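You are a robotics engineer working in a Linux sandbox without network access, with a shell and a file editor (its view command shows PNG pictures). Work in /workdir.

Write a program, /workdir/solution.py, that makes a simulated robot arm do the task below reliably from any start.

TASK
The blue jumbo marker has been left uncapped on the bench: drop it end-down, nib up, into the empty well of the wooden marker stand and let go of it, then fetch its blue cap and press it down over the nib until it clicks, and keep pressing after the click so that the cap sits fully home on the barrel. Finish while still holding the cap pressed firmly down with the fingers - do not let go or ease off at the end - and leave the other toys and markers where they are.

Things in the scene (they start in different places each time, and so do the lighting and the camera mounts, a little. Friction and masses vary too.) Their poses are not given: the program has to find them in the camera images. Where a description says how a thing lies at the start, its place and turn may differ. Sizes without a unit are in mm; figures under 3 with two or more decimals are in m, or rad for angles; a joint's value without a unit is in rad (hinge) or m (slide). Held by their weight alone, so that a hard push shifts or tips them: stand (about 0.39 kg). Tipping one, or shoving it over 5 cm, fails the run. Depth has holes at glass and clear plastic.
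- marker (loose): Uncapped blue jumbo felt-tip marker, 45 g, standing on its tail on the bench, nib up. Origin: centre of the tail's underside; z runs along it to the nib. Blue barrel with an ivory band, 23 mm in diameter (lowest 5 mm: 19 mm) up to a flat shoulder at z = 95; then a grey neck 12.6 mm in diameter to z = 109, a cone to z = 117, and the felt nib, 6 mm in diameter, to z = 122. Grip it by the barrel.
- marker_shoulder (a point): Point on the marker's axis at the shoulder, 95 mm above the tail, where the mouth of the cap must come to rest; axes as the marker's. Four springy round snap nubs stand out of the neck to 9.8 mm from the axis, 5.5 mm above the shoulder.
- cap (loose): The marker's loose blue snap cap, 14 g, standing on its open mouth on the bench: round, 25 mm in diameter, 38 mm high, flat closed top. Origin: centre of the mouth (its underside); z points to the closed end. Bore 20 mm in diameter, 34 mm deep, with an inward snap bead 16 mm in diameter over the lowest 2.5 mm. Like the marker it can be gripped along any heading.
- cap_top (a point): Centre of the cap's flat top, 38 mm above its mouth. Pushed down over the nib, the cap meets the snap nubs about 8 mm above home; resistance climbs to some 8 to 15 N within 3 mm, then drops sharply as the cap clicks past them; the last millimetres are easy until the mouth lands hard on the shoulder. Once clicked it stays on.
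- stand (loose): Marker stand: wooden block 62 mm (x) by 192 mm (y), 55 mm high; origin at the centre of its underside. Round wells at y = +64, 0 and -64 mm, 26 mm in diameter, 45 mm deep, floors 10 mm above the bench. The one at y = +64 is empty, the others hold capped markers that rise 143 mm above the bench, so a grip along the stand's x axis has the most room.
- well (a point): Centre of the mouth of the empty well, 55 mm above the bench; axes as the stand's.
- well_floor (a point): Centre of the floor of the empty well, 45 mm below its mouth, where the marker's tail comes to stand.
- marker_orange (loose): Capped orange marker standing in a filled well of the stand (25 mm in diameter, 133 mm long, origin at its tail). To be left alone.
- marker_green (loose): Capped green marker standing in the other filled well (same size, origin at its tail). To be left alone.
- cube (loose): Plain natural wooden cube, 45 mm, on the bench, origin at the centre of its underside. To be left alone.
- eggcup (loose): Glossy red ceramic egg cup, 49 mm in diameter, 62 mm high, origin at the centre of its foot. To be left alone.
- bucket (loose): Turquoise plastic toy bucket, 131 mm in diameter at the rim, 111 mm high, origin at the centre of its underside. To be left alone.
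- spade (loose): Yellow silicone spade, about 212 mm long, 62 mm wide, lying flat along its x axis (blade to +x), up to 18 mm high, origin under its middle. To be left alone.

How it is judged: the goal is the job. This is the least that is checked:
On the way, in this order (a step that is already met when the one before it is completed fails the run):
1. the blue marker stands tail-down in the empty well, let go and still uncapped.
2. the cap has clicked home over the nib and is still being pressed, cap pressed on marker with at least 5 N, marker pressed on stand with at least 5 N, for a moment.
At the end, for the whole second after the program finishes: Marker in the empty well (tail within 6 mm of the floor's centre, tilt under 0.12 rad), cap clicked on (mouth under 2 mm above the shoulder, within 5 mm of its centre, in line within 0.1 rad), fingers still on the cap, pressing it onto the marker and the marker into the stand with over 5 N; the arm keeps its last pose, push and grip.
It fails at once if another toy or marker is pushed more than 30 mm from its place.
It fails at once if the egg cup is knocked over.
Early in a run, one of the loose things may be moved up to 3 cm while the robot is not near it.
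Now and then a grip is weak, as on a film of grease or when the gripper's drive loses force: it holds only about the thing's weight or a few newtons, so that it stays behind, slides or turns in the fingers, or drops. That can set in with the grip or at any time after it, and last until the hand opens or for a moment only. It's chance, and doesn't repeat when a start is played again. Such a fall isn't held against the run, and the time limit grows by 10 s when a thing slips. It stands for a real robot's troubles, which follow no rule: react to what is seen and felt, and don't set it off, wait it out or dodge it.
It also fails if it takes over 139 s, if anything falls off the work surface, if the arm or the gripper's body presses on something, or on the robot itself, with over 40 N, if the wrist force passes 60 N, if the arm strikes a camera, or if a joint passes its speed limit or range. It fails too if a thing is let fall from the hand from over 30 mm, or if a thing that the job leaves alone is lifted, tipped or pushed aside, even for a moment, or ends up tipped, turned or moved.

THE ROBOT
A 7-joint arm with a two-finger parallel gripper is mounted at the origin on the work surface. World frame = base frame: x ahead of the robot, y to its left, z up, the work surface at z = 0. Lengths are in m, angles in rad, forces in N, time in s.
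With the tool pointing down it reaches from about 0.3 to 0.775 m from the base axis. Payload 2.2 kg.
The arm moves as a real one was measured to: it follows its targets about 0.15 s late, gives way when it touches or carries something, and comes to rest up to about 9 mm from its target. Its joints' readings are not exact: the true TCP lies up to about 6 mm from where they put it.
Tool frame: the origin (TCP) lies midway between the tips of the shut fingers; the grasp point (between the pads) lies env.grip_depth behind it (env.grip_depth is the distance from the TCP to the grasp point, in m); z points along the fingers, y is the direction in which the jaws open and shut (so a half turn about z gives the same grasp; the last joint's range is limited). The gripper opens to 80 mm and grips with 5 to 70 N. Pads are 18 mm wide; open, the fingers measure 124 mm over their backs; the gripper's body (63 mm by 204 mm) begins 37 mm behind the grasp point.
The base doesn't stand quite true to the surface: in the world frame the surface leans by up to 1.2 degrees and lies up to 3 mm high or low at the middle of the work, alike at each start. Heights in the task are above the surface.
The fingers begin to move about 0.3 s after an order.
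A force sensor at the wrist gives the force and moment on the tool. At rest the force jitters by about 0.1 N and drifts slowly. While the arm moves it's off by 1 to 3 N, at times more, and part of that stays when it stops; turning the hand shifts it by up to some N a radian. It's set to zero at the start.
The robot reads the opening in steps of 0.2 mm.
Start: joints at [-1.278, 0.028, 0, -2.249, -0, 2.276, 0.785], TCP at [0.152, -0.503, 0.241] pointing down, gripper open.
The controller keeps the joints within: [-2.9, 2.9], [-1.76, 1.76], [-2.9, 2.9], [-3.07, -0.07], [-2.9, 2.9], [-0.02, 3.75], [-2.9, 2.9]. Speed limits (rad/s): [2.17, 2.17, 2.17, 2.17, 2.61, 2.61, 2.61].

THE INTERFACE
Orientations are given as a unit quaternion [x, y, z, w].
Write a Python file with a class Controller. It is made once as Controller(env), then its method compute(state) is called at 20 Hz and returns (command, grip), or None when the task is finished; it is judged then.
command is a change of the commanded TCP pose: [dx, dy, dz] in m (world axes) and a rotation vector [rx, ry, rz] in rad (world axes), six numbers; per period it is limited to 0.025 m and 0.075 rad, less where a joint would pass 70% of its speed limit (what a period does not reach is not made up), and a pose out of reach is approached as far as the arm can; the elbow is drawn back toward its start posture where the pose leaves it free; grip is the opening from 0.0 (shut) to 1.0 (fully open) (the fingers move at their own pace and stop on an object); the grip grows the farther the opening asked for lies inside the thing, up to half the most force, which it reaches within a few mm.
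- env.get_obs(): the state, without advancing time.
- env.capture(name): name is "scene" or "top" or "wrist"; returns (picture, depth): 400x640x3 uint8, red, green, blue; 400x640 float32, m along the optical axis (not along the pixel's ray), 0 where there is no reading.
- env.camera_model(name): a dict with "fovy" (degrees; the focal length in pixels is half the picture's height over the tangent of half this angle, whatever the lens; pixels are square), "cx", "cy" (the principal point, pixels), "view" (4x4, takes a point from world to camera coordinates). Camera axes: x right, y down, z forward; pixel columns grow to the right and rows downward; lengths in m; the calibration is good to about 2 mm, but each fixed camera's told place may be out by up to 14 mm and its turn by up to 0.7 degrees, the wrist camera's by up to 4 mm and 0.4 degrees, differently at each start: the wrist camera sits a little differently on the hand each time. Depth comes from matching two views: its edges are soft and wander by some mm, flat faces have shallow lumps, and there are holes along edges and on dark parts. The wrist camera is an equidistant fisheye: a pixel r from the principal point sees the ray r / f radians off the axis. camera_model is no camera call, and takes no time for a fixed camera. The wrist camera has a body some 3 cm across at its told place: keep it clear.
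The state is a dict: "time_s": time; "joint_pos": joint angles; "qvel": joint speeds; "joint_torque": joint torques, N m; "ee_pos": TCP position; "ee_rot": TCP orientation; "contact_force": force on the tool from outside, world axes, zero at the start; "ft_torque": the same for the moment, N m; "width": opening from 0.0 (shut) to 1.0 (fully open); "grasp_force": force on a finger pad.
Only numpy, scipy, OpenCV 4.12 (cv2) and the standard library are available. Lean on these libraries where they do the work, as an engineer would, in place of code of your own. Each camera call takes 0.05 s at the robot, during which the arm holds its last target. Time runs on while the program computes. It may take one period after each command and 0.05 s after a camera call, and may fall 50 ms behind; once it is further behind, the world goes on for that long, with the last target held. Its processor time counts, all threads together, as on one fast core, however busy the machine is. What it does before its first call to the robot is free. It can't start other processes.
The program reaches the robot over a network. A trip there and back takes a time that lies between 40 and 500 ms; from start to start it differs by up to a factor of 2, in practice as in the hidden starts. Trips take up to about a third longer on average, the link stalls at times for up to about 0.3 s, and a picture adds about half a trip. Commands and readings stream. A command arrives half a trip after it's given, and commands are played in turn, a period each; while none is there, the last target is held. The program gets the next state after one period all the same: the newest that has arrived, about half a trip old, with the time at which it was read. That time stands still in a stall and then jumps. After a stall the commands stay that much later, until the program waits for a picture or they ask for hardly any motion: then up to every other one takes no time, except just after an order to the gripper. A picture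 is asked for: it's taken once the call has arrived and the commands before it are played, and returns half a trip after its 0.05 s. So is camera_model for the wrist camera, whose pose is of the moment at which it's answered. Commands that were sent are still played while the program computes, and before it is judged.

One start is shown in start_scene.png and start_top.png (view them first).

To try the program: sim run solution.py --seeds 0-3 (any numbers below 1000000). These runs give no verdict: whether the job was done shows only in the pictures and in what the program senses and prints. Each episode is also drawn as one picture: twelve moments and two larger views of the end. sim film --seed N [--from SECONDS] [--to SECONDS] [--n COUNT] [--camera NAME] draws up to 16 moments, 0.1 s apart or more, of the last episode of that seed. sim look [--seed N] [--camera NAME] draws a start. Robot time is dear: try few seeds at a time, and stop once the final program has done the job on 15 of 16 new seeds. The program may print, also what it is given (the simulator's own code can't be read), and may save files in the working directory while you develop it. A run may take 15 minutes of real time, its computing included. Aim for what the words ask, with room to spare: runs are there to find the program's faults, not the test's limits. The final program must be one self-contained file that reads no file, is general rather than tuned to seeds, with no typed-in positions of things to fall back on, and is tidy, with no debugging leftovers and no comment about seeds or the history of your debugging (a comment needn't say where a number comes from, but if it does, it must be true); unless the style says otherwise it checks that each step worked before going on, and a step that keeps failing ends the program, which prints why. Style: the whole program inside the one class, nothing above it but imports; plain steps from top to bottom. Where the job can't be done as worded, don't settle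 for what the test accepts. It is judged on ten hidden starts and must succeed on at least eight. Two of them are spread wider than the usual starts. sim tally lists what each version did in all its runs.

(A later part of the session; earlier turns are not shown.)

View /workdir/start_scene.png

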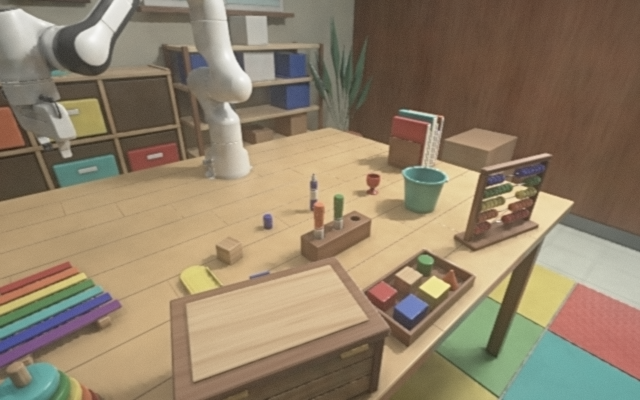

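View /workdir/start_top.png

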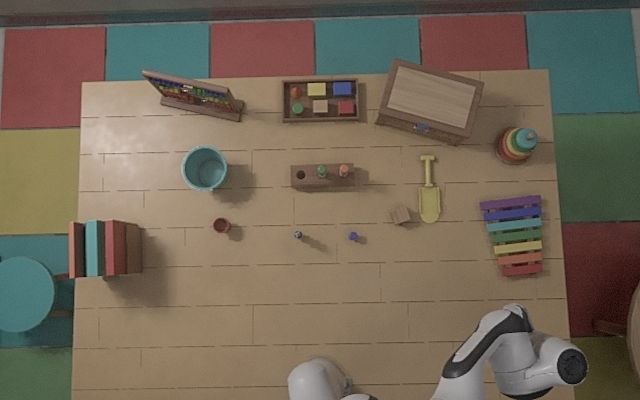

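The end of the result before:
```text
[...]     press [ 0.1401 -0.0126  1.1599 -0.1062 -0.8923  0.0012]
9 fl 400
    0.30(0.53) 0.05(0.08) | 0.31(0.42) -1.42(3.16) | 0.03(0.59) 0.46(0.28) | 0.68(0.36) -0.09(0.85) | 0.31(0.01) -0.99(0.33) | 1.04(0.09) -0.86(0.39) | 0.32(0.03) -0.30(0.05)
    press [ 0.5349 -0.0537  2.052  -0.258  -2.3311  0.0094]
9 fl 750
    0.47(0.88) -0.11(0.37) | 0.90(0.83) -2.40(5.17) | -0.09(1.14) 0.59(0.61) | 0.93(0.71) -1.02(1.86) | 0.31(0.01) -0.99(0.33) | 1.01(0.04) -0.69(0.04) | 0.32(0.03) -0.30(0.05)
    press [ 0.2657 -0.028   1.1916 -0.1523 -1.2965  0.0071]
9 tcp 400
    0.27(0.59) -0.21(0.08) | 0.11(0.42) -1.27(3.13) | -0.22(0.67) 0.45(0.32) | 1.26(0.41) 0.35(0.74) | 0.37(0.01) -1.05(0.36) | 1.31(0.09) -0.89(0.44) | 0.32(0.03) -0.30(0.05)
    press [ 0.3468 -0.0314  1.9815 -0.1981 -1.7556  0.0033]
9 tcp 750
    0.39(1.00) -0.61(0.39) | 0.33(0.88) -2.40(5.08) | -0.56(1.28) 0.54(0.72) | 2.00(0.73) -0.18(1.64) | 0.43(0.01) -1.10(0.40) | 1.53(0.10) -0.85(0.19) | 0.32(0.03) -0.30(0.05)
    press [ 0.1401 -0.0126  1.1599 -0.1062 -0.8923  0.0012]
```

```bash
cd /workdir; cat > solution.py <<'E'
from collections import deque
from types import SimpleNamespace

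import cv2
import numpy as np
from numpy.linalg import norm
from scipy.optimize import least_squares
from scipy.spatial import cKDTree
from scipy.spatial.transform import Rotation


class Controller:
    """Stands the blue marker in the empty well, then presses its cap home.

    Everything is measured with the wrist camera. Poses are in the bench frame (the world
    frame levelled on the bench as last seen) unless they are called world or tool poses.
    Steps are generators that yield one command per period and raise Setback if a check fails.
    """

    class Setback(Exception):
        """A step did not work; the message says why."""

    PERIOD = 0.05
    TRIES = 6
    UP = np.array([0.0, 0.0, 1.0])
    TOOL_DOWN = np.diag([1.0, -1.0, -1.0])

    STAND_TOP, WELL_FLOOR, WELL_RADIUS, SHOULDER = 0.055, 0.010, 0.013, 0.095
    # Outlines in mm: (radius, height, whether the stretch up to the next point is blue).
    MARKER_OUTLINE = [(0, 0, 1), (9.5, 0, 1), (9.5, 5, 1), (11.5, 5, 1), (11.5, 38, 0),
                      (11.5, 70, 1), (11.5, 74, 0), (11.5, 76, 1), (11.5, 95, 1), (6.3, 95, 0),
                      (7.5, 100.5, 0), (6.3, 109, 0), (3.5, 117, 1), (2.5, 122, 1), (0, 122, 1)]
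    CAP_OUTLINE = [(0, 34, 1), (10, 34, 1), (10, 2.5, 1), (8, 2.5, 1), (8, 0, 1), (12.5, 0, 1),
                   (12.5, 38, 1), (0, 38, 1)]

    FULL_OPENING, OPENING = 0.080, 0.048
    PRESS_FORCE, MOST_PRESS_FORCE = 21.0, 30.0
    # Arm links as modified Denavit-Hartenberg rows: (a, d, alpha in quarter turns).
    LINKS = [(0, 0.333, 0), (0, 0, -1), (0, 0.316, 1), (0.0825, 0, 1), (-0.0825, 0.384, -1),
             (0, 0, 1), (0.088, 0, 1)]
    JOINT_LOW = np.array([-2.9, -1.76, -2.9, -3.07, -2.9, -0.02, -2.9])
    JOINT_HIGH = np.array([2.9, 1.76, 2.9, -0.07, 2.9, 3.75, 2.9])
    # Hand positions from which the camera overlooks the reachable part of the bench.
    VIEWPOINTS = [(0.52, 0.0, 0.36), (0.48, 0.24, 0.33), (0.48, -0.24, 0.33), (0.36, 0.0, 0.33),
                  (0.66, 0.0, 0.33)]

    def __init__(self, env):
        cv2.setNumThreads(1)
        self.env = env
        self.marker = self.describe("marker", self.MARKER_OUTLINE, grip_at=0.091, slant_at=0.066)
        self.cap = self.describe("cap", self.CAP_OUTLINE, grip_at=0.030, slant_at=0.022)
        self.well = self.stand_heading = self.held = self.view = self.camera_shift = None
        self.obstacles = np.empty((0, 3))
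        self.level, self.origin = np.eye(3), np.zeros(3)
        self.state = env.get_obs()
        self.goal = self.sent = self.world_pose()
        self.past_goals = deque([self.goal] * 30, maxlen=30)
        self.trim = np.zeros(6)
        self.direction = 0
        self.trips, self.lag = [], 12
        self.opening = self.FULL_OPENING
        self.force_zero = np.zeros(3)
        self.steps = self.job()

    def compute(self, state):
        self.state = state
        return next(self.steps, None)

    # ------------------------------------------------------------------ the job

    def job(self):
        self.read_camera_model()
        for step in (self.find_things, self.stow_marker, self.cap_marker):
            for _ in range(self.TRIES):
                try:
                    yield from step()
                    break
                except self.Setback as why:
                    print(f"{self.state['time_s']:.1f} s, {step.__name__}: {why}")
            else:
                print(f"Stopping: {step.__name__} failed {self.TRIES} times, as listed above.")
                return
        print(f"Done: the cap is home and held down with {self.force()[2]:.0f} N.")

    def find_things(self):
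        yield from self.search(self.marker, self.cap)

    def stow_marker(self):
        marker = self.marker
        yield from self.fetch(marker)
        if self.held:
            yield from self.carry_to_well(self.STAND_TOP + 0.06)
            for gap in (0.03, 0.01):
                yield from self.lower_held(self.well + gap * self.UP, speed=0.04)
                yield from self.settle(0.0006)
                self.check_hold()
                self.require(self.find_well(), "the well is out of sight")
            floor = np.append(self.well[:2], self.WELL_FLOOR)
            yield from self.lower_held(floor, speed=0.018, touch=3.0)
            self.require(self.held_pose()[0][2] < self.WELL_FLOOR + 0.02,
                         "the marker caught on the rim of the well")
            yield from self.release(0.065)
        self.look()
        self.require(self.find(marker) and self.in_place(marker),
                     "the marker is not standing in the well")

    def cap_marker(self):
        yield from self.fetch(self.cap)
        if not self.in_place(self.cap):
            nib = self.WELL_FLOOR + self.marker.length
            yield from self.carry_to_well(nib + 0.045)
            yield from self.lower_held(self.find_shoulder() + 0.039 * self.UP, speed=0.04)
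            yield from self.settle(0.001)
            self.check_hold()
            yield from self.lower_held(self.find_shoulder() + 0.01 * self.UP, 0.018, touch=3.0)
            self.require(self.in_place(self.cap), "the cap caught on the nib")
        else:
            self.find_shoulder()
        yield from self.press_cap()

    def press_cap(self):
        """Build up the push until the cap is home, and confirm that by sight and by force."""
        home = np.append(self.marker.base[:2], self.WELL_FLOOR + self.SHOULDER)
        wanted, steady, slipped = self.PRESS_FORCE, 0, False
        for _ in range(round(12 / self.PERIOD)):
            push, gap = self.force()[2], self.held_pose()[0][2] - home[2]
            steady = steady + 1 if abs(push - wanted) < 3 else 0
            slipped = gap < -0.004
            if slipped or (steady > 12 and (gap < 0.002 or wanted == self.MOST_PRESS_FORCE)):
                break
            if steady > 12:
                wanted = self.MOST_PRESS_FORCE
            advance = np.clip(5e-5 * (wanted - push), -4e-4, 4e-4)
            self.goal = (self.goal[0] - advance * self.level[:, 2], self.goal[1])
            self.correct(self.level[:, 2], comply=True)
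            yield self.command()
        if not slipped:
            self.look()
            seen = self.find(self.cap)
            offset = self.cap.base - home
            if (seen and offset[2] < 0.0015 and norm(offset[:2]) < 0.005
                    and self.cap.axis[2] > np.cos(0.09) and self.force()[2] > wanted - 6):
                return
        yield from self.ease_off()
        yield from self.release(0.04)
        self.cap.base = home + 0.005 * self.UP
        raise self.Setback("the cap slid in the fingers" if slipped else "the cap is not home")

    # ------------------------------------------------------------------ handling

    def search(self, *things):
        """Look over the bench until the things and the well have been seen."""
        for viewpoint in self.VIEWPOINTS:
            yield from self.travel(np.array(viewpoint), self.hand_turn(0.0, -0.3))
            yield from self.pause(8)
            self.look()
            things = [thing for thing in things if not self.find(thing, within=np.inf)]
            if (self.well is not None or self.find_well()) and not things:
                return
        raise self.Setback(f"cannot find the {things[0].name if things else 'empty well'}")

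    def fetch(self, thing):
        """End with the thing upright in the hand, unless it is the marker and in the well."""
        if self.held:
            pos, rot = self.pose()
            yield from self.move(pos + 0.04 * self.UP, rot, 0.06)
            yield from self.pause(8)
            self.check_hold(straight=False)
            if self.held_straight() and self.width() > 2 * thing.radius - 0.003:
                return
            yield from self.set_down()
        for _ in range(self.TRIES):
            rot = yield from self.hover_over(thing)
            if thing is self.marker and self.in_place(thing):
                return
            yield from self.grasp(thing, rot)
            if self.in_place(thing):
                return
            yield from self.test_lift()
            if self.held_straight():
                return
            yield from self.set_down()
        raise self.Setback(f"the {thing.name} will not stand upright")

    def hover_over(self, thing):
        """Stop short of the thing, turned for the grasp with the most room; return that turn."""
        self.opening = self.OPENING
        if thing.lost:
            self.look()
            if not self.find(thing):
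                yield from self.search(thing)
        rot = self.choose_grasp(thing, self.hand_turn(self.stand_heading))
        for _ in range(3):
            pos = self.grasp_position(thing, rot)
            yield from self.travel(pos - (thing.length / 4 + 0.07) * rot[:, 2], rot)
            yield from self.pause(7)
            self.look()
            self.require(self.find(thing), f"the {thing.name} is not where it was")
            before, rot = rot, self.choose_grasp(thing, rot)
            shift = norm(self.grasp_position(thing, rot) - pos)
            if norm(self.turn_between(before, rot)) < 0.2 and shift < 0.015:
                return rot
        raise self.Setback(f"the {thing.name} does not keep still")

    def grasp(self, thing, rot):
        short = thing.length - thing.grip_at + 0.018 if self.upright(thing) else 0.035
        yield from self.move(self.grasp_position(thing, rot) - short * rot[:, 2], rot, 0.05)
        yield from self.settle(0.002)
        self.look()
        self.require(self.find(thing, within=0.012), f"the {thing.name} has moved")
        touched = yield from self.move(self.grasp_position(thing, rot), rot, 0.03, touch=6.0)
        self.require(not touched, f"the hand met something on its way to the {thing.name}")
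        yield from self.settle(0.0012, depth_too=True)
        yield from self.set_opening(0.0)
        if abs(self.width() - 2 * thing.radius) > 0.004:
            yield from self.release(0.05)
            raise self.Setback(f"the fingers missed the {thing.name}")
        self.note_hold(thing)
        if self.in_place(thing):
            self.check_hold()

    def test_lift(self):
        """Lift a little and put the thing back if it does not keep its place in the fingers."""
        thing, before = self.held.thing, self.held.base
        support = thing.base[2]
        pos, rot = self.pose()
        yield from self.move(pos + 0.01 * self.UP, rot, 0.03)
        yield from self.pause(7)
        self.check_hold(straight=False)
        if (rot @ (self.held.base - before))[2] < -0.003:
            pos, rot = self.pose()
            drop = np.clip(thing.base[2] - support, 0, 0.01)
            yield from self.move(pos - drop * self.UP, rot, 0.02, touch=3.0)
            yield from self.release(0.05)
            raise self.Setback(f"the {thing.name} slid in the fingers")
        self.obstacles = self.obstacles_besides(thing)

    def carry_to_well(self, height):
        """Bring the held thing upright over the well, its lower end at the given height."""
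        deepest = self.WELL_FLOOR + (self.SHOULDER if self.held.thing is self.cap else 0.0)
        turns = [self.hand_turn(self.stand_heading + angle) for angle in np.arange(36) * np.pi / 18]
        poses = [self.hand_pose_for(np.append(self.well[:2], deepest), rot) for rot in turns]
        others = self.obstacles[norm(self.obstacles[:, :2] - self.well[:2], axis=1) > 0.025]
        pos, rot = self.roomiest(poses, turns[0], others, enough=0.012)
        yield from self.travel(pos + (height - deepest) * self.UP, rot)
        yield from self.pause(7)
        self.check_hold()
        if self.held.thing is self.marker and not self.find_well():
            self.well = None
            yield from self.search()
            raise self.Setback("the well was not where it had been seen")

    def lower_held(self, base, speed, touch=None):
        pos, rot = self.hand_pose_for(base, self.level.T @ self.goal[1])
        yield from self.move(pos, rot, speed, touch)

    def set_down(self):
        """Put the held thing on a free spot: upright, or on its side if it is upside down."""
        thing = self.held.thing
        print(f"{self.state['time_s']:.1f} s: setting the {thing.name} down for a better grip")
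        pos, rot = self.pose()
        axis, height = self.UP, 0.0
        if self.held_pose()[1][2] < -0.7:
            axis, height = self.unit(rot[:, 2] * [-1, -1, 0]), thing.radius
        spots = np.array([(reach * np.cos(angle), reach * np.sin(angle), height)
                          for reach in (0.40, 0.46, 0.52) for angle in np.linspace(-0.7, 0.7, 13)])
        room = cKDTree(self.obstacles[:, :2]).query(spots[:, :2])[0]
        spots = spots[np.argsort(0.1 * norm(spots - pos, axis=1) - np.minimum(room, 0.12))[:4]]
        poses = [self.hand_pose_for(np.zeros(3), rot, axis)]
        turns = [self.turn(angle * self.UP) for angle in np.arange(18) * np.pi / 9]
        poses = [(spot + turn @ poses[0][0], turn @ poses[0][1]) for spot in spots for turn in turns]
        pos, rot = self.roomiest(poses, rot, self.obstacles)
        spot = pos + rot @ self.held.base
        yield from self.travel(pos + 0.04 * self.UP, rot)
        yield from self.settle(0.002)
        self.check_hold(straight=False)
        if height:
            axis = self.unit(thing.axis * [1, 1, 0])
        pos, rot = self.hand_pose_for(spot - 0.004 * self.UP, rot, axis)
        yield from self.move(pos, rot, 0.018, touch=2.0)
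        yield from self.release(0.07)

    def release(self, back_off):
        self.held = None
        yield from self.set_opening(self.OPENING + 0.008)
        pos, rot = self.pose()
        yield from self.move(pos - back_off * rot[:, 2], rot, 0.08)
        yield from self.pause(6)

    def check_hold(self, straight=True):
        """Measure afresh how the held thing sits in the fingers."""
        thing = self.held.thing
        self.look()
        pos, rot = self.pose()
        base, axis = self.held_pose()
        pivot = pos - self.env.grip_depth * rot[:, 2]
        swings = [self.turn(angle * rot[:, 1]) for angle in (0, 0.3, -0.3, 0.7, -0.7, 1.2, -1.2)]
        guesses = [(pivot + swing @ (base - slide * axis - pivot), swing @ axis)
                   for swing in swings for slide in (0.0, 0.015)]
        self.require(self.fit_best(thing, guesses), f"cannot see the {thing.name} in the hand")
        self.note_hold(thing)
        self.require(not straight or self.held_straight(), f"the {thing.name} turned in the hand")

    def note_hold(self, thing):
        pos, rot = self.pose()
        self.held = SimpleNamespace(thing=thing, base=(thing.base - pos) @ rot, axis=thing.axis @ rot)

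    def held_pose(self):
        pos, rot = self.pose()
        return pos + rot @ self.held.base, rot @ self.held.axis

    def held_straight(self):
        return self.held.axis[2] < -np.cos(0.2)

    def hand_pose_for(self, base, rot, axis=UP):
        """The hand pose nearest rot that gives the held thing this base and axis."""
        rot = Rotation.align_vectors(axis, rot @ self.held.axis)[0].as_matrix() @ rot
        return base - rot @ self.held.base, rot

    def upright(self, thing):
        return thing.axis[2] > 0.93

    def in_place(self, thing):
        """Whether the marker stands on the well's floor, or the cap sits over the neck."""
        highest = self.WELL_FLOOR + (0.004 if thing is self.marker else self.SHOULDER + 0.016)
        return (self.upright(thing) and thing.base[2] < highest
                and norm(thing.base[:2] - self.well[:2]) < 0.015)

    def require(self, condition, why):
        if not condition:
            raise self.Setback(why)

    # ------------------------------------------------------------------ planning

    def choose_grasp(self, thing, preferred):
        """From above if the thing stands; else slanted, so that a quarter turn rights it."""
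        headings = self.heading_and_lean(thing.base, preferred)[0] + np.arange(36) * np.pi / 18
        slants = np.radians([-55, -50, -45, -35, 25, 30, 35]) * -1
        if self.upright(thing):
            turns = [self.hand_turn(heading) for heading in headings]
        elif thing.axis[2] < -0.7:
            turns = [self.hand_turn(heading, -slant) for heading in headings[::3] for slant in slants]
        else:
            along = np.arctan2(thing.axis[1], thing.axis[0])
            turns = [self.hand_turn(along + np.pi * (slant > 0), -slant) for slant in slants]
        poses = [(self.grasp_position(thing, rot), rot) for rot in turns]
        enough = 0.012 if self.in_place(thing) else 0.025
        return self.roomiest(poses, preferred, self.obstacles_besides(thing), enough)[1]

    def grasp_position(self, thing, rot):
        along = thing.grip_at if self.upright(thing) else thing.slant_at
        raised = 0.0 if self.upright(thing) else 0.005
        return thing.base + along * thing.axis + raised * self.UP + self.env.grip_depth * rot[:, 2]

    def roomiest(self, poses, preferred, obstacles, enough=0.025):
        """The reachable pose with the most room; with enough room, the one nearest preferred."""
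        room = np.array([self.clearance(pos, rot, obstacles) for pos, rot in poses])
        turning = np.array([norm(self.turn_between(preferred, rot)) for _, rot in poses])
        for index in np.argsort(0.002 * turning - np.minimum(room, enough)):
            if room[index] > 0.001 and self.reachable(*poses[index], obstacles):
                return poses[index]
        raise self.Setback("there is no room for the hand")

    def clearance(self, pos, rot, obstacles):
        """Least distance from the obstacles to the hand as it comes in along its own axis."""
        finger = self.OPENING / 2
        # Boxes in the tool frame: centre x, y, half sizes x, y, and the z of the leading face.
        boxes = np.array([(0, 0, 0.011, finger + 0.015, 0), (0, 0, 0.012, finger + 0.026, -0.02),
                          (0, 0, 0.032, 0.102, -0.045),
                          (*self.mount[:2, 3], 0.017, 0.017, self.mount[2, 3] + 0.017)])
        lowest = pos[2] + boxes[:, [0, 1, 4]] @ rot[2] - boxes[:, 2:4] @ abs(rot[2, :2])
        if lowest[2:].min() < 0.005:
            return 0.0
        points = (obstacles[norm(obstacles - pos, axis=1) < 0.22] - pos) @ rot
        outside = np.concatenate([abs(points[:, None, :2] - boxes[:, :2]) - boxes[:, 2:4],
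                                  points[:, None, 2:] - boxes[:, 4:]], axis=2)
        return norm(np.maximum(outside, 0), axis=2).min(initial=1.0)

    def reachable(self, pos, rot, obstacles):
        """Whether the arm gets there inside its joint ranges with its wrist clear of things."""
        bearing = np.arctan2(pos[1], pos[0])
        heading = self.heading_and_lean(pos, rot)[0]
        joints = np.array([bearing, 0.3, 0, -2.2, 0, 2.5, bearing + np.pi / 4 - heading])
        for _ in range(40):
            tip, turn, centres, jacobian = self.kinematics(joints)
            error = np.append(pos - tip, self.turn_between(turn, rot))
            if norm(error) < 0.003:
                wrist = np.array([centres[4], centres[6], (centres[6] + tip) / 2])
                room = min(wrist[:, 2].min(), norm(obstacles[:, None] - wrist, axis=2).min())
                margin = np.minimum(joints - self.JOINT_LOW, self.JOINT_HIGH - joints).min()
                return room > 0.065 and margin > 0.15
            step = np.linalg.lstsq(np.vstack([jacobian, 0.05 * np.eye(7)[2]]),
                                   np.append(error, -0.01 * joints[2]), rcond=None)[0]
            joints = joints + step * min(1.0, 0.25 / abs(step).max())
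        return False

    def kinematics(self, joints):
        """Position and turn of the tool, centres of the joints, and the Jacobian."""
        pos, rot, centres, axes = np.zeros(3), np.eye(3), [], []
        angles = np.column_stack([np.array(self.LINKS)[:, 2] * np.pi / 2, joints])
        for (a, d, _), turn in zip(self.LINKS, Rotation.from_euler("XZ", angles).as_matrix()):
            pos, rot = pos + a * rot[:, 0] + d * rot @ turn[:, 2], rot @ turn
            centres.append(pos)
            axes.append(rot[:, 2])
        tip = pos + 0.2192 * rot[:, 2]
        jacobian = np.hstack([np.cross(axes, tip - centres), axes]).T
        return tip, rot @ self.turn(-np.pi / 4 * self.UP), centres, jacobian

    def obstacles_besides(self, thing):
        ends = thing.base, thing.base + thing.length * thing.axis
        if self.upright(thing):
            ends = ends[0] * [1, 1, 0], ends[1]
        return self.obstacles[self.distance_to_line(self.obstacles, *ends) > thing.radius + 0.009]

    # ------------------------------------------------------------------ seeing

    @staticmethod
    def describe(name, outline, grip_at, slant_at):
        """A round thing; grip_at and slant_at are where it is gripped standing and lying."""
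        outline = np.array(outline, dtype=float)
        corners = outline[:, :2] / 1000
        return SimpleNamespace(name=name, corners=corners, blue=outline[:-1, 2] > 0,
                               radius=corners[:, 0].max(), length=corners[:, 1].max(),
                               grip_at=grip_at, slant_at=slant_at, base=None, axis=None, lost=True)

    def read_camera_model(self):
        """Store the camera's place on the hand and each fisheye pixel's ray at unit depth."""
        model = self.env.camera_model("wrist")
        hand = np.eye(4)
        hand[:3, 3], hand[:3, :3] = self.world_pose()
        self.mount = np.linalg.inv(model["view"] @ hand)
        self.focal = 200 / np.tan(np.radians(model["fovy"]) / 2)
        self.centre = np.array([model["cx"], model["cy"]])
        angles = (np.dstack(np.meshgrid(np.arange(640), np.arange(400))) - self.centre) / self.focal
        off_axis = np.maximum(norm(angles, axis=2, keepdims=True), 1e-9)
        rays = np.dstack([angles * np.tan(off_axis) / off_axis, np.ones((400, 640))])
        self.rays = rays @ self.mount[:3, :3].T

    def calibrate_on_pads(self, points):
        """Correct the camera's place so that the open pads are seen where they really are."""
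        x, y, z = points.T
        pads = points[(abs(x) < 0.016) & (abs(abs(y) - 0.043) < 0.01) & (abs(z + 0.01) < 0.016)]

        def distance_to_pads(shift):
            x, y, z = (pads + shift).T
            return np.max([abs(x) - 0.009, self.width() / 2 - abs(y), abs(z + 0.009) - 0.009], axis=0)

        shift = least_squares(distance_to_pads, np.zeros(3), loss="soft_l1", f_scale=0.001).x
        pads = pads[abs(pads[:, 1] + shift[1]) < 0.046]
        self.camera_shift = least_squares(distance_to_pads, shift, loss="cauchy", f_scale=5e-4).x
        self.mount[:3, 3] += self.camera_shift

    def look(self):
        """Take a picture; update the bench frame, the view, the obstacles and the link's lag."""
        asked = self.env.get_obs()["time_s"]
        picture, depth = self.env.capture("wrist")
        self.state = self.env.get_obs()
        self.trips.append((self.state["time_s"] - asked - 0.05) / 1.5)
        self.lag = int(np.clip((np.median(self.trips) + 0.2) / self.PERIOD, 4, 20))
        self.past_goals.extend([self.goal] * self.lag)

        jump = cv2.dilate(depth, None) - cv2.erode(np.where(depth > 0, depth, 9), None)
        sound = (depth > 0) & (jump < 0.002 + 0.03 * depth)
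        offsets = self.rays * depth[..., None]
        if self.camera_shift is None:
            self.calibrate_on_pads(offsets[sound] + self.mount[:3, 3])
        in_tool = offsets + self.mount[:3, 3]
        x, y, z = in_tool.transpose(2, 0, 1)
        fingers = (abs(x) < 0.014) & (abs(y) > self.width() / 2 - 0.001) & (abs(y) < 0.08)
        sound &= ~(fingers & (z < 0.003)) & (z > -0.042)

        pos, rot = self.world_pose()
        self.level_on_bench(in_tool[::6, ::6][sound[::6, ::6]] @ rot.T + pos)
        pos, rot = self.pose()
        points = in_tool @ rot.T + pos
        bench = (sound & (abs(points[..., 2]) < 0.003))[::6, ::6]
        tint = np.median(picture[::6, ::6][bench], axis=0)
        red, green, blue = ((picture + 3.0) / tint).transpose(2, 0, 1)
        solid = sound & (points[..., 2] > 0.004) & (depth < 0.7)
        is_blue = solid & (blue > 1.45 * green) & (blue > 1.45 * red)
        self.view = SimpleNamespace(image=points, depth=depth, blue_mask=is_blue, rot=rot,
                                    points=points[solid], blue=is_blue[solid],
                                    eye=pos + rot @ self.mount[:3, 3])
        self.update_obstacles()

    def level_on_bench(self, points):
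        points = points[(abs(points[:, 2]) < 0.04) & (norm(points[:, :2], axis=1) < 0.9)]
        self.require(len(points) > 100, "the camera does not see the bench")
        terms = np.column_stack([points[:, :2], np.ones(len(points))])
        on_bench = np.ones(len(points), dtype=bool)
        for band in (0.015, 0.008, 0.004, 0.002, 0.002, 0.002):
            plane = np.linalg.lstsq(terms[on_bench], points[on_bench, 2], rcond=None)[0]
            on_bench = abs(terms @ plane - points[:, 2]) < band
        self.level, self.origin = self.turn([plane[1], -plane[0], 0]), plane[2] * self.UP

    def update_obstacles(self):
        """Forget the points that the camera now sees through, and add the new ones."""
        view = self.view
        old = (self.obstacles - view.eye) @ view.rot @ self.mount[:3, :3]
        aside = np.maximum(norm(old[:, :2], axis=1, keepdims=True), 1e-9)
        pixels = self.centre + self.focal * np.arctan2(aside, old[:, 2:]) * old[:, :2] / aside
        inside = np.clip(pixels, 0, [639, 399])
        column, row = np.rint(inside).astype(int).T
        gone = (pixels == inside).all(axis=1) & (view.depth[row, column] > old[:, 2] + 0.006)
        new = view.points[::2]
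        new = new[(new[:, 2] > 0.008) & (norm(new[:, :2], axis=1) > 0.2)]
        if self.held:
            base, axis = self.held_pose()
            ends = base - 0.02 * axis, base + self.held.thing.length * axis
            new = new[self.distance_to_line(new, *ends) > 0.025]
        points = np.vstack([new, self.obstacles[~gone]])
        cells = np.floor(points / 0.005).astype(np.int64) @ [1 << 24, 1 << 12, 1]
        self.obstacles = points[np.unique(cells, return_index=True)[1]]

    def find(self, thing, within=0.06):
        """Update the thing's pose from the view, if it is within this distance of the old one."""
        near = None if np.isinf(within) else thing.base + thing.length / 2 * thing.axis
        patches = [self.view.image[pixels] for pixels in self.blobs(self.view.blue_mask, 8)]
        patches = [patch for patch in patches if np.ptp(patch[:, :2], axis=0).max() < 0.06 and (
            near is None or norm(patch.mean(axis=0) - near) < within + thing.length / 2)]
        guesses = [] if near is None else [(thing.base, thing.axis)]
        guesses += self.pose_guesses(thing, sorted(patches, key=len, reverse=True)[:12])

        def plausible(base, axis):
            middle = base + thing.length / 2 * axis
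            over_well = self.well is not None and norm(base[:2] - self.well[:2]) < 0.015
            resting = over_well or min(base[2], 2 * middle[2] - base[2]) < self.STAND_TOP + 0.02
            return resting and (near is None or norm(middle - near) < within)

        thing.lost = not self.fit_best(thing, guesses, plausible)
        return not thing.lost

    def pose_guesses(self, thing, patches):
        """Poses that could explain the blue patches: standing ones first, then fallen ones."""
        standing, fallen = [], []
        middles = [patch.mean(axis=0) for patch in patches]
        for middle in middles:
            column = self.view.points[norm(self.view.points[:, :2] - middle[:2], axis=1) < 0.02]
            if len(column) < 20:
                continue
            top = np.percentile(column[:, 2], 98)
            peak = np.append(column[column[:, 2] > top - 0.006, :2].mean(axis=0), top)
            if top > thing.length - 0.01:
                standing.append((peak - min(top, thing.length) * self.UP, self.UP))
            if thing is self.marker:
                inward = 0.009 * self.unit(middle - self.view.eye)
                axes = [self.unit(other - middle) for other in middles
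                        if 0.045 < norm(other - middle) < 0.085]
                fallen += [(middle + inward - 0.02 * axis, axis) for axis in axes]
            elif top < self.STAND_TOP + 0.045:
                axes = [self.turn(k * np.pi / 3 * self.UP)[:, 0] for k in range(6)]
                fallen.append((peak, -self.UP))
                fallen += [(peak - thing.radius * self.UP - thing.length / 2 * axis, axis)
                           for axis in axes]
        return standing + fallen

    def fit_best(self, thing, guesses, plausible=lambda base, axis: True):
        """Fit from the guesses in turn and keep the best pose, if one is good enough."""
        best, found = 0.7, False
        for guess in guesses:
            score, base, axis = self.fit(thing, *guess)
            if score > best and plausible(base, axis):
                best, found, thing.base, thing.axis = score, True, base, axis
                if score > 0.85 and (self.held or self.upright(thing)):
                    break
        return found

    def fit(self, thing, base, axis):
        """Fit the thing's outline to the view; return the share of points explained and the pose."""
        view, half = self.view, thing.length / 2
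        middle = base + half * axis
        floor = middle[2] - half * abs(axis[2]) - thing.radius * norm(axis[:2]) + 0.003
        if self.well is not None and norm(base[:2] - self.well[:2]) < 0.025:
            floor = max(floor, self.STAND_TOP + 0.004)
        nearby = (abs(view.points - middle) < half + 0.025).all(axis=1) & (view.points[:, 2] > floor)
        points, blue = view.points[nearby], view.blue[nearby]
        across = np.linalg.svd(axis[None])[2][1:]

        def pose(change):
            tilted = self.unit(axis + change[3:] @ across / half)
            return middle + change[:3] - half * tilted, tilted

        def residuals(change, chosen):
            gaps = self.outline_distance(thing, *pose(change), points[chosen], blue[chosen])
            return np.append(gaps, change[3:])

        def close_to(change, margin):
            start, along = pose(change)
            distance = self.distance_to_line(points, start, start + thing.length * along)
            return np.flatnonzero(distance < thing.radius + margin)

        change = np.zeros(5)
        for margin, scale in ((0.012, 0.002), (0.005, 0.0007)):
            close = close_to(change, margin)
            if len(close) < 40:
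                return 0.0, base, axis
            chosen = close[::len(close) // 500 + 1]
            change = least_squares(residuals, change, args=(chosen,), loss="cauchy", f_scale=scale,
                                   x_scale=0.003, ftol=1e-3, gtol=None, max_nfev=15).x
        base, axis = pose(change)
        explained = np.mean(residuals(change, chosen) < 0.002)
        sight = middle - view.eye
        end_on = abs(self.unit(sight) @ axis)
        area = thing.radius * (4 * half * np.sqrt(1 - end_on ** 2) + np.pi * thing.radius * end_on)
        filled = len(close) / (area * (self.focal / norm(sight)) ** 2)
        return explained * min(1.0, filled / 0.35), base, axis

    @staticmethod
    def outline_distance(thing, base, axis, points, blue):
        """Distance of each point from the thing's surface, with a penalty for the wrong colour."""
        height = (points - base) @ axis
        radius = norm(points - base - height[:, None] * axis, axis=1)
        (r0, h0), (dr, dh) = thing.corners[:-1].T, np.diff(thing.corners, axis=0).T
        r, h = radius[:, None] - r0, height[:, None] - h0
        share = np.clip((r * dr + h * dh) / (dr * dr + dh * dh), 0, 1)
        squares = (r - share * dr) ** 2 + (h - share * dh) ** 2
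        return np.sqrt((squares + 0.003 ** 2 * (blue[:, None] != thing.blue)).min(axis=1))

    def find_shoulder(self):
        self.require(self.find(self.marker) and self.in_place(self.marker),
                     "cannot see the marker standing in the well")
        shoulder = self.marker.base + self.SHOULDER * self.marker.axis
        return np.append(shoulder[:2], self.WELL_FLOOR + self.SHOULDER)

    def find_well(self):
        """Find the round hole in the stand's top, and the direction away from its neighbour."""
        view = self.view
        height = np.where(view.depth > 0, view.image[..., 2], 0.0)
        deep = (height < self.STAND_TOP - 0.004).astype(np.uint8)
        deep = cv2.morphologyEx(deep, cv2.MORPH_OPEN, np.ones((5, 5), np.uint8))
        for pixels in self.blobs(deep, 60, 5000):
            rays = self.rays[pixels] @ view.rot.T
            mouth = (view.eye + rays * (self.STAND_TOP - view.eye[2]) / rays[:, 2:])[:, :2]
            centre, radius = cv2.minEnclosingCircle((1000 * mouth).astype(np.float32))
            centre = np.array(centre) / 1000
            if not 9 < radius < 17 or (self.well is not None and norm(centre - self.well[:2]) > 0.05):
                continue
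            apart, z = norm(view.points[:, :2] - centre, axis=1), view.points[:, 2]
            around = z[(apart > 0.018) & (apart < 0.026) & (z < self.STAND_TOP + 0.008)]
            if len(around) < 60 or np.mean(abs(around - self.STAND_TOP) < 0.003) < 0.8:
                continue
            neighbour = view.points[(abs(apart - 0.064) < 0.018) & (abs(z - 0.143) < 0.004), :2]
            if self.well is None:
                if len(neighbour) < 20:
                    continue
                away = centre - neighbour.mean(axis=0)
                self.stand_heading = np.arctan2(away[1], away[0])
            wall = view.points[(apart < 0.022) & (abs(z - 0.033) < 0.018), :2]
            if len(wall) > 60:
                centre = least_squares(lambda c: norm(wall - c, axis=1) - self.WELL_RADIUS, centre,
                                       loss="cauchy", f_scale=7e-4, x_scale=1e-3, gtol=None).x
            elif self.well is not None and norm(centre - self.well[:2]) < 0.008:
                centre = self.well[:2]
            self.well = np.append(centre, self.STAND_TOP)
            return True
        return False

    @staticmethod
    def blobs(mask, least, most=np.inf):
        """The (rows, columns) of each connected patch of the mask that has a fitting size."""
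        _, labels, stats, _ = cv2.connectedComponentsWithStats(mask.astype(np.uint8))
        for label, (left, top, width, height, area) in enumerate(stats):
            if label and least <= area <= most:
                rows, columns = np.nonzero(labels[top:top + height, left:left + width] == label)
                yield rows + top, columns + left

    # ------------------------------------------------------------------ moving

    def travel(self, pos, rot):
        """Go up, across and down to the pose, high enough for the hand and what it holds."""
        start, start_rot = (self.goal[0] - self.origin) @ self.level, self.level.T @ self.goal[1]
        if norm((pos - start)[:2]) < 0.012 and norm(self.turn_between(start_rot, rot)) < 0.15:
            yield from self.move(pos, rot, 0.1)
            return
        beside = self.distance_to_line(self.obstacles[:, :2], start[:2], pos[:2])
        tops = self.obstacles[:, 2]
        hanging = norm(self.held.base) if self.held else 0.0
        slanted = max(rot[2, 2], start_rot[2, 2]) > -0.93
        reach, body = (0.26, 0.0) if slanted else (0.15, 0.045)
        height = max(tops[beside < 0.08].max(initial=0.02) + hanging + 0.025,
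                     tops[beside < reach].max(initial=0.02) - body + 0.025)
        if start[2] < height:
            yield from self.move(np.append(start[:2], height), start_rot, 0.14)
        yield from self.move(np.append(pos[:2], max(height, pos[2])), rot, 0.18 if self.held else 0.25)
        if pos[2] < height:
            yield from self.pause(3)
            yield from self.move(pos, rot, 0.1)

    def move(self, pos, rot, speed, touch=None):
        """Move in a straight line. With touch, stop at that force and return whether it came."""
        (start, start_rot), end = self.goal, self.origin + self.level @ pos
        angles = self.heading_and_lean(start, start_rot)
        change = self.heading_and_lean(end, self.level @ rot) - angles
        along = self.unit(end - start)
        count = int(max(norm(end - start) / speed, norm(change) / 0.7, 0.4) / self.PERIOD)
        direction = int(np.sign(along[2])) if abs(along[2]) > 0.5 else 0
        retrim = np.zeros(6)
        if direction != self.direction:
            self.direction, retrim = direction, direction * self.friction_trim(end) - self.trim
        if touch:
            self.force_zero = np.array(self.state["contact_force"])
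        for index in range(count + (self.lag + 3 if touch else 0)):
            share = min(1.0, (index + 1) / count)
            share = share * share * (3 - 2 * share)
            heading, *lean = angles + share * change
            self.goal = start + share * (end - start), self.turn([*lean, 0]) @ self.hand_turn(heading)
            if index < 8:
                self.trim += retrim / 8
            if direction < 0 and speed <= 0.05:
                self.correct(along, comply=bool(touch))
            yield self.command()
            if touch and self.force()[2] > touch:
                yield from self.ease_off()
                return True
        return False

    def ease_off(self):
        """Take the push off a contact by bringing the goal back to the hand's height."""
        self.goal = np.append(self.goal[0][:2], self.world_pose()[0][2]), self.goal[1]
        yield from self.pause(self.lag + 3)

    def settle(self, tolerance, depth_too=False):
        """Trim the command until the hand rests at its goal, or for a few seconds at most."""
        free = self.goal[1][:, 2]
        for index in range(self.lag + 60):
            arrived = index > self.lag
            error = self.correct(np.zeros(3) if depth_too else free)
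            if ((arrived or depth_too) and norm(error[:3]) < tolerance and norm(error[3:]) < 0.012
                    and abs(self.state["qvel"][:6]).max() < 0.02):
                return
            yield self.command()

    def friction_trim(self, pos):
        """What joint friction takes off a rising move; a sinking one loses the opposite."""
        outward = self.unit(pos * [1, 1, 0])
        return np.append(0.002 * self.UP - 0.004 * outward, 0.018 * np.cross(self.UP, outward))

    def correct(self, free, comply=False):
        """Integrate the pose error into the trim, except along free; return that error.

        The error is taken at the lower end of a held thing, against the goal of one lag ago.
        With comply, sideways force counts as error too, so that the trim cannot wind up.
        """
        (pos, rot), (goal_pos, goal_rot) = self.world_pose(), self.past_goals[-self.lag]
        lever = self.held.base if self.held else np.zeros(3)
        shift = goal_pos + goal_rot @ lever - pos - rot @ lever
        if comply:
            force = self.force() * [1, 1, 0]
            shift = shift + 0.001 * self.level @ (force - np.clip(force, -1, 1))
        turn = self.turn_between(rot, goal_rot)
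        error = np.append(shift - free * (shift @ free), turn - rot[:, 2] * (turn @ rot[:, 2]))
        limit = np.repeat([0.015, 0.06], 3)
        self.trim = np.clip(self.trim + np.repeat([0.6, 0.4], 3) / max(self.lag, 9) * error,
                            -limit, limit)
        return error

    def set_opening(self, opening):
        """Order an opening and wait until the fingers have reached it or press on something."""
        self.opening = opening
        for _ in range(self.lag + 35):
            yield self.command()
            if abs(self.width() - opening) < 0.002 or (not opening and self.state["grasp_force"] > 10):
                break
        yield from self.pause(2)

    def pause(self, periods):
        for _ in range(periods):
            yield self.command()

    def command(self):
        """The command that leads to the trimmed goal; also notices when the hand has emptied."""
        if self.held:
            thing = self.held.thing
            thing.base, thing.axis = self.held_pose()
            if self.width() < 0.004:
                self.held, thing.lost = None, True
                raise self.Setback(f"the {thing.name} slipped out of the fingers")
        pos, rot = self.goal[0] + self.trim[:3], self.turn(self.trim[3:]) @ self.goal[1]
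        shift, turn = pos - self.sent[0], self.turn_between(self.sent[1], rot)
        shift, turn = shift / max(1.0, norm(shift) / 0.02), turn / max(1.0, norm(turn) / 0.06)
        self.sent = self.sent[0] + shift, self.turn(turn) @ self.sent[1]
        self.past_goals.append(self.goal)
        return np.append(shift, turn), self.opening / self.FULL_OPENING

    # ------------------------------------------------------------------ readings and geometry

    def world_pose(self):
        return np.array(self.state["ee_pos"]), Rotation.from_quat(self.state["ee_rot"]).as_matrix()

    def pose(self):
        pos, rot = self.world_pose()
        return (pos - self.origin) @ self.level, self.level.T @ rot

    def force(self):
        return (self.state["contact_force"] - self.force_zero) @ self.level

    def width(self):
        return self.state["width"] * self.FULL_OPENING

    def hand_turn(self, heading, pitch=0.0):
        """The hand pointing down with its camera toward heading; a positive pitch dips the camera."""
        return Rotation.from_euler("ZY", [heading, pitch]).as_matrix() @ self.TOOL_DOWN

    def heading_and_lean(self, pos, rot):
        """Split a hand turn into a heading, unwrapped as the last joint turns, and a lean (x, y)."""
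        lean = Rotation.align_vectors(rot[:, 2], -self.UP)[0]
        ahead = lean.inv().apply(rot[:, 0])
        middle = np.arctan2(pos[1], pos[0]) + np.pi / 4
        heading = middle + (np.arctan2(ahead[1], ahead[0]) - middle + np.pi) % (2 * np.pi) - np.pi
        return np.append(heading, lean.as_rotvec()[:2])

    @staticmethod
    def turn(vector):
        return Rotation.from_rotvec(vector).as_matrix()

    @staticmethod
    def turn_between(start, end):
        return Rotation.from_matrix(end @ start.T).as_rotvec()

    @staticmethod
    def unit(vector):
        return vector / max(norm(vector), 1e-9)

    @staticmethod
    def distance_to_line(points, start, end):
        span = end - start
        share = np.clip((points - start) @ span / max(span @ span, 1e-12), 0, 1)
        return norm(points - start - share[:, None] * span, axis=1)
E
cat > dbg.txt <<'E'

import pickle,os,time
np.set_printoptions(suppress=True,precision=1,linewidth=200)
Base=Controller
class Controller(Base):
    def __init__(s,env):
        s.dir='/workdir/d/run%d'%(time.time()*1000%1e9); os.makedirs(s.dir); s.n=0; print(s.dir); s.k=0; s.fl=0
        cap=env.capture
        class E:
            grip_depth=env.grip_depth; get_obs=staticmethod(env.get_obs); camera_model=staticmethod(env.camera_model)
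            def capture(_,n): s.raw=cap(n); return s.raw
        super().__init__(E())
    def P(s,*a): print('%.1f'%s.state['time_s'],*a,file=open(s.dir+'/log','a'))
    def compute(s,st):
        c=super().compute(st); s.k+=1
        if s.k%4==0:
            pos,rot=s.world_pose()
            print('%.2f'%st['time_s'],s.pose()[0]*1e3,'err',(pos-s.past_goals[-s.lag][0])*1e3,s.turn_between(s.goal[1],rot)*1e3,'trim',s.trim*1e3,'F',s.force(),'w %.1f %.0f'%(s.width()*1e3,st['grasp_force']),(s.held_pose()[0]-s.well*[1,1,0])*1e3 if s.held and s.well is not None else '',file=open(s.dir+'/trace','a'))
        return c
    def look(s):
        super().look(); s.n+=1
        pickle.dump((s.raw,s.state,s.mount,s.well),open(s.dir+'/%02d.pkl'%s.n,'wb'))
        s.P('look',s.n,'tcp',s.pose()[0]*1e3,'lag',s.lag,'q',s.state['joint_pos'],*(['shift',s.camera_shift*1e3] if s.n==1 else []))
    def fit(s,t,b,a):
        r=super().fit(t,b,a); s.sc.append(round(float(r[0]),2)); return r
    def fit_best(s,t,*a):
        s.sc=[]; r=super().fit_best(t,*a); s.P('   ',t.name,r,s.sc,*([t.base*1e3,t.axis*100] if r else [])); return r
    def note_hold(s,t):
        super().note_hold(t); s.P('    held',s.held.base*1e3,s.held.axis*100,'w %.1f'%(s.width()*1e3),'gf %.1f'%s.state['grasp_force'])
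    def find_well(s):
        r=super().find_well(); s.P('    well',r,s.well*1e3 if r else ''); return r
    def roomiest(s,poses,pref,obs,*a,**k):
        r=super().roomiest(poses,pref,obs,*a,**k); s.P('    room %.1f'%(s.clearance(*r,obs)*1e3),np.degrees(s.heading_and_lean(*r)),len(obs)); return r
E
cat > go.sh <<'E'
cat solution.py dbg.txt $2 > dev.py
sim run dev.py --seeds $1 > out.txt; grep -v -e drawn -e printed: -e /workdir/d/run out.txt
awk '/^seed [0-9]+:/{s=$2;sub(":","",s)} /workdir\/d\/run/{system("rm -rf d/s" s "; mv " $1 " d/s" s)}' out.txt
E
bash go.sh 0-1; cat d/s0/log
```

```text
seed 0: ran (10.34 s, 0.4 s of it while the program computed)
  peaks (forces smoothed over 0.04 s; joint_speed as a share of its limit): {'wrist_N': 1.75, 'joint_speed': 0.53}
    8.6 s, stow_marker: there is no room for the hand
    8.6 s, stow_marker: there is no room for the hand
    8.6 s, stow_marker: there is no room for the hand
    8.6 s, stow_marker: there is no room for the hand
    8.6 s, stow_marker: there is no room for the hand
    8.6 s, stow_marker: there is no room for the hand
    Stopping: stow_marker failed 6 times, as listed above.
seed 1: stopped at 0.00 s: the program stopped with an error, or used up its computing time (0.0 s)
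  peaks (forces smoothed over 0.04 s; joint_speed as a share of its limit): {'wrist_N': 0.0, 'joint_speed': 0.0}
    Traceback (most recent call last):
      File "/workdir/dev.py", line 835, in __init__
2 run
3.8 look 1 tcp [526.9  -4.6 359.5] lag 12 q [-0.4 -0.3  0.3 -2.4  0.2  2.4  0.7] shift [ 2.5 -1.5  1.7]
3.8     marker True [0.31, 0.91] [ 428.1 -179.1    0.2] [ -0.7   0.8 100. ]
3.8     cap True [0.46, 0.9] [453.1  33.6   0.1] [ 0.   3.9 99.9]
3.8     well True [682.2 -61.9  55. ]
3.8     room 44.8 [36.5  0.   0. ] 9172
8.6 look 2 tcp [ 427.5 -179.1  182.8] lag 11 q [-0.3 -0.1 -0.1 -2.6 -0.   2.5 -0.2]
8.6     marker True [0.89] [ 428.7 -163.     0.5] [ -0.3  -0.4 100. ]
sh: -c: line 1: syntax error near unexpected token `('
sh: -c: line 1: `rm -rf d/s1; mv s.dir='/workdir/d/run%d'%(time.time()*1000%1e9); d/s1'
mv: cannot stat 'FileExistsError:': No such file or directory
```

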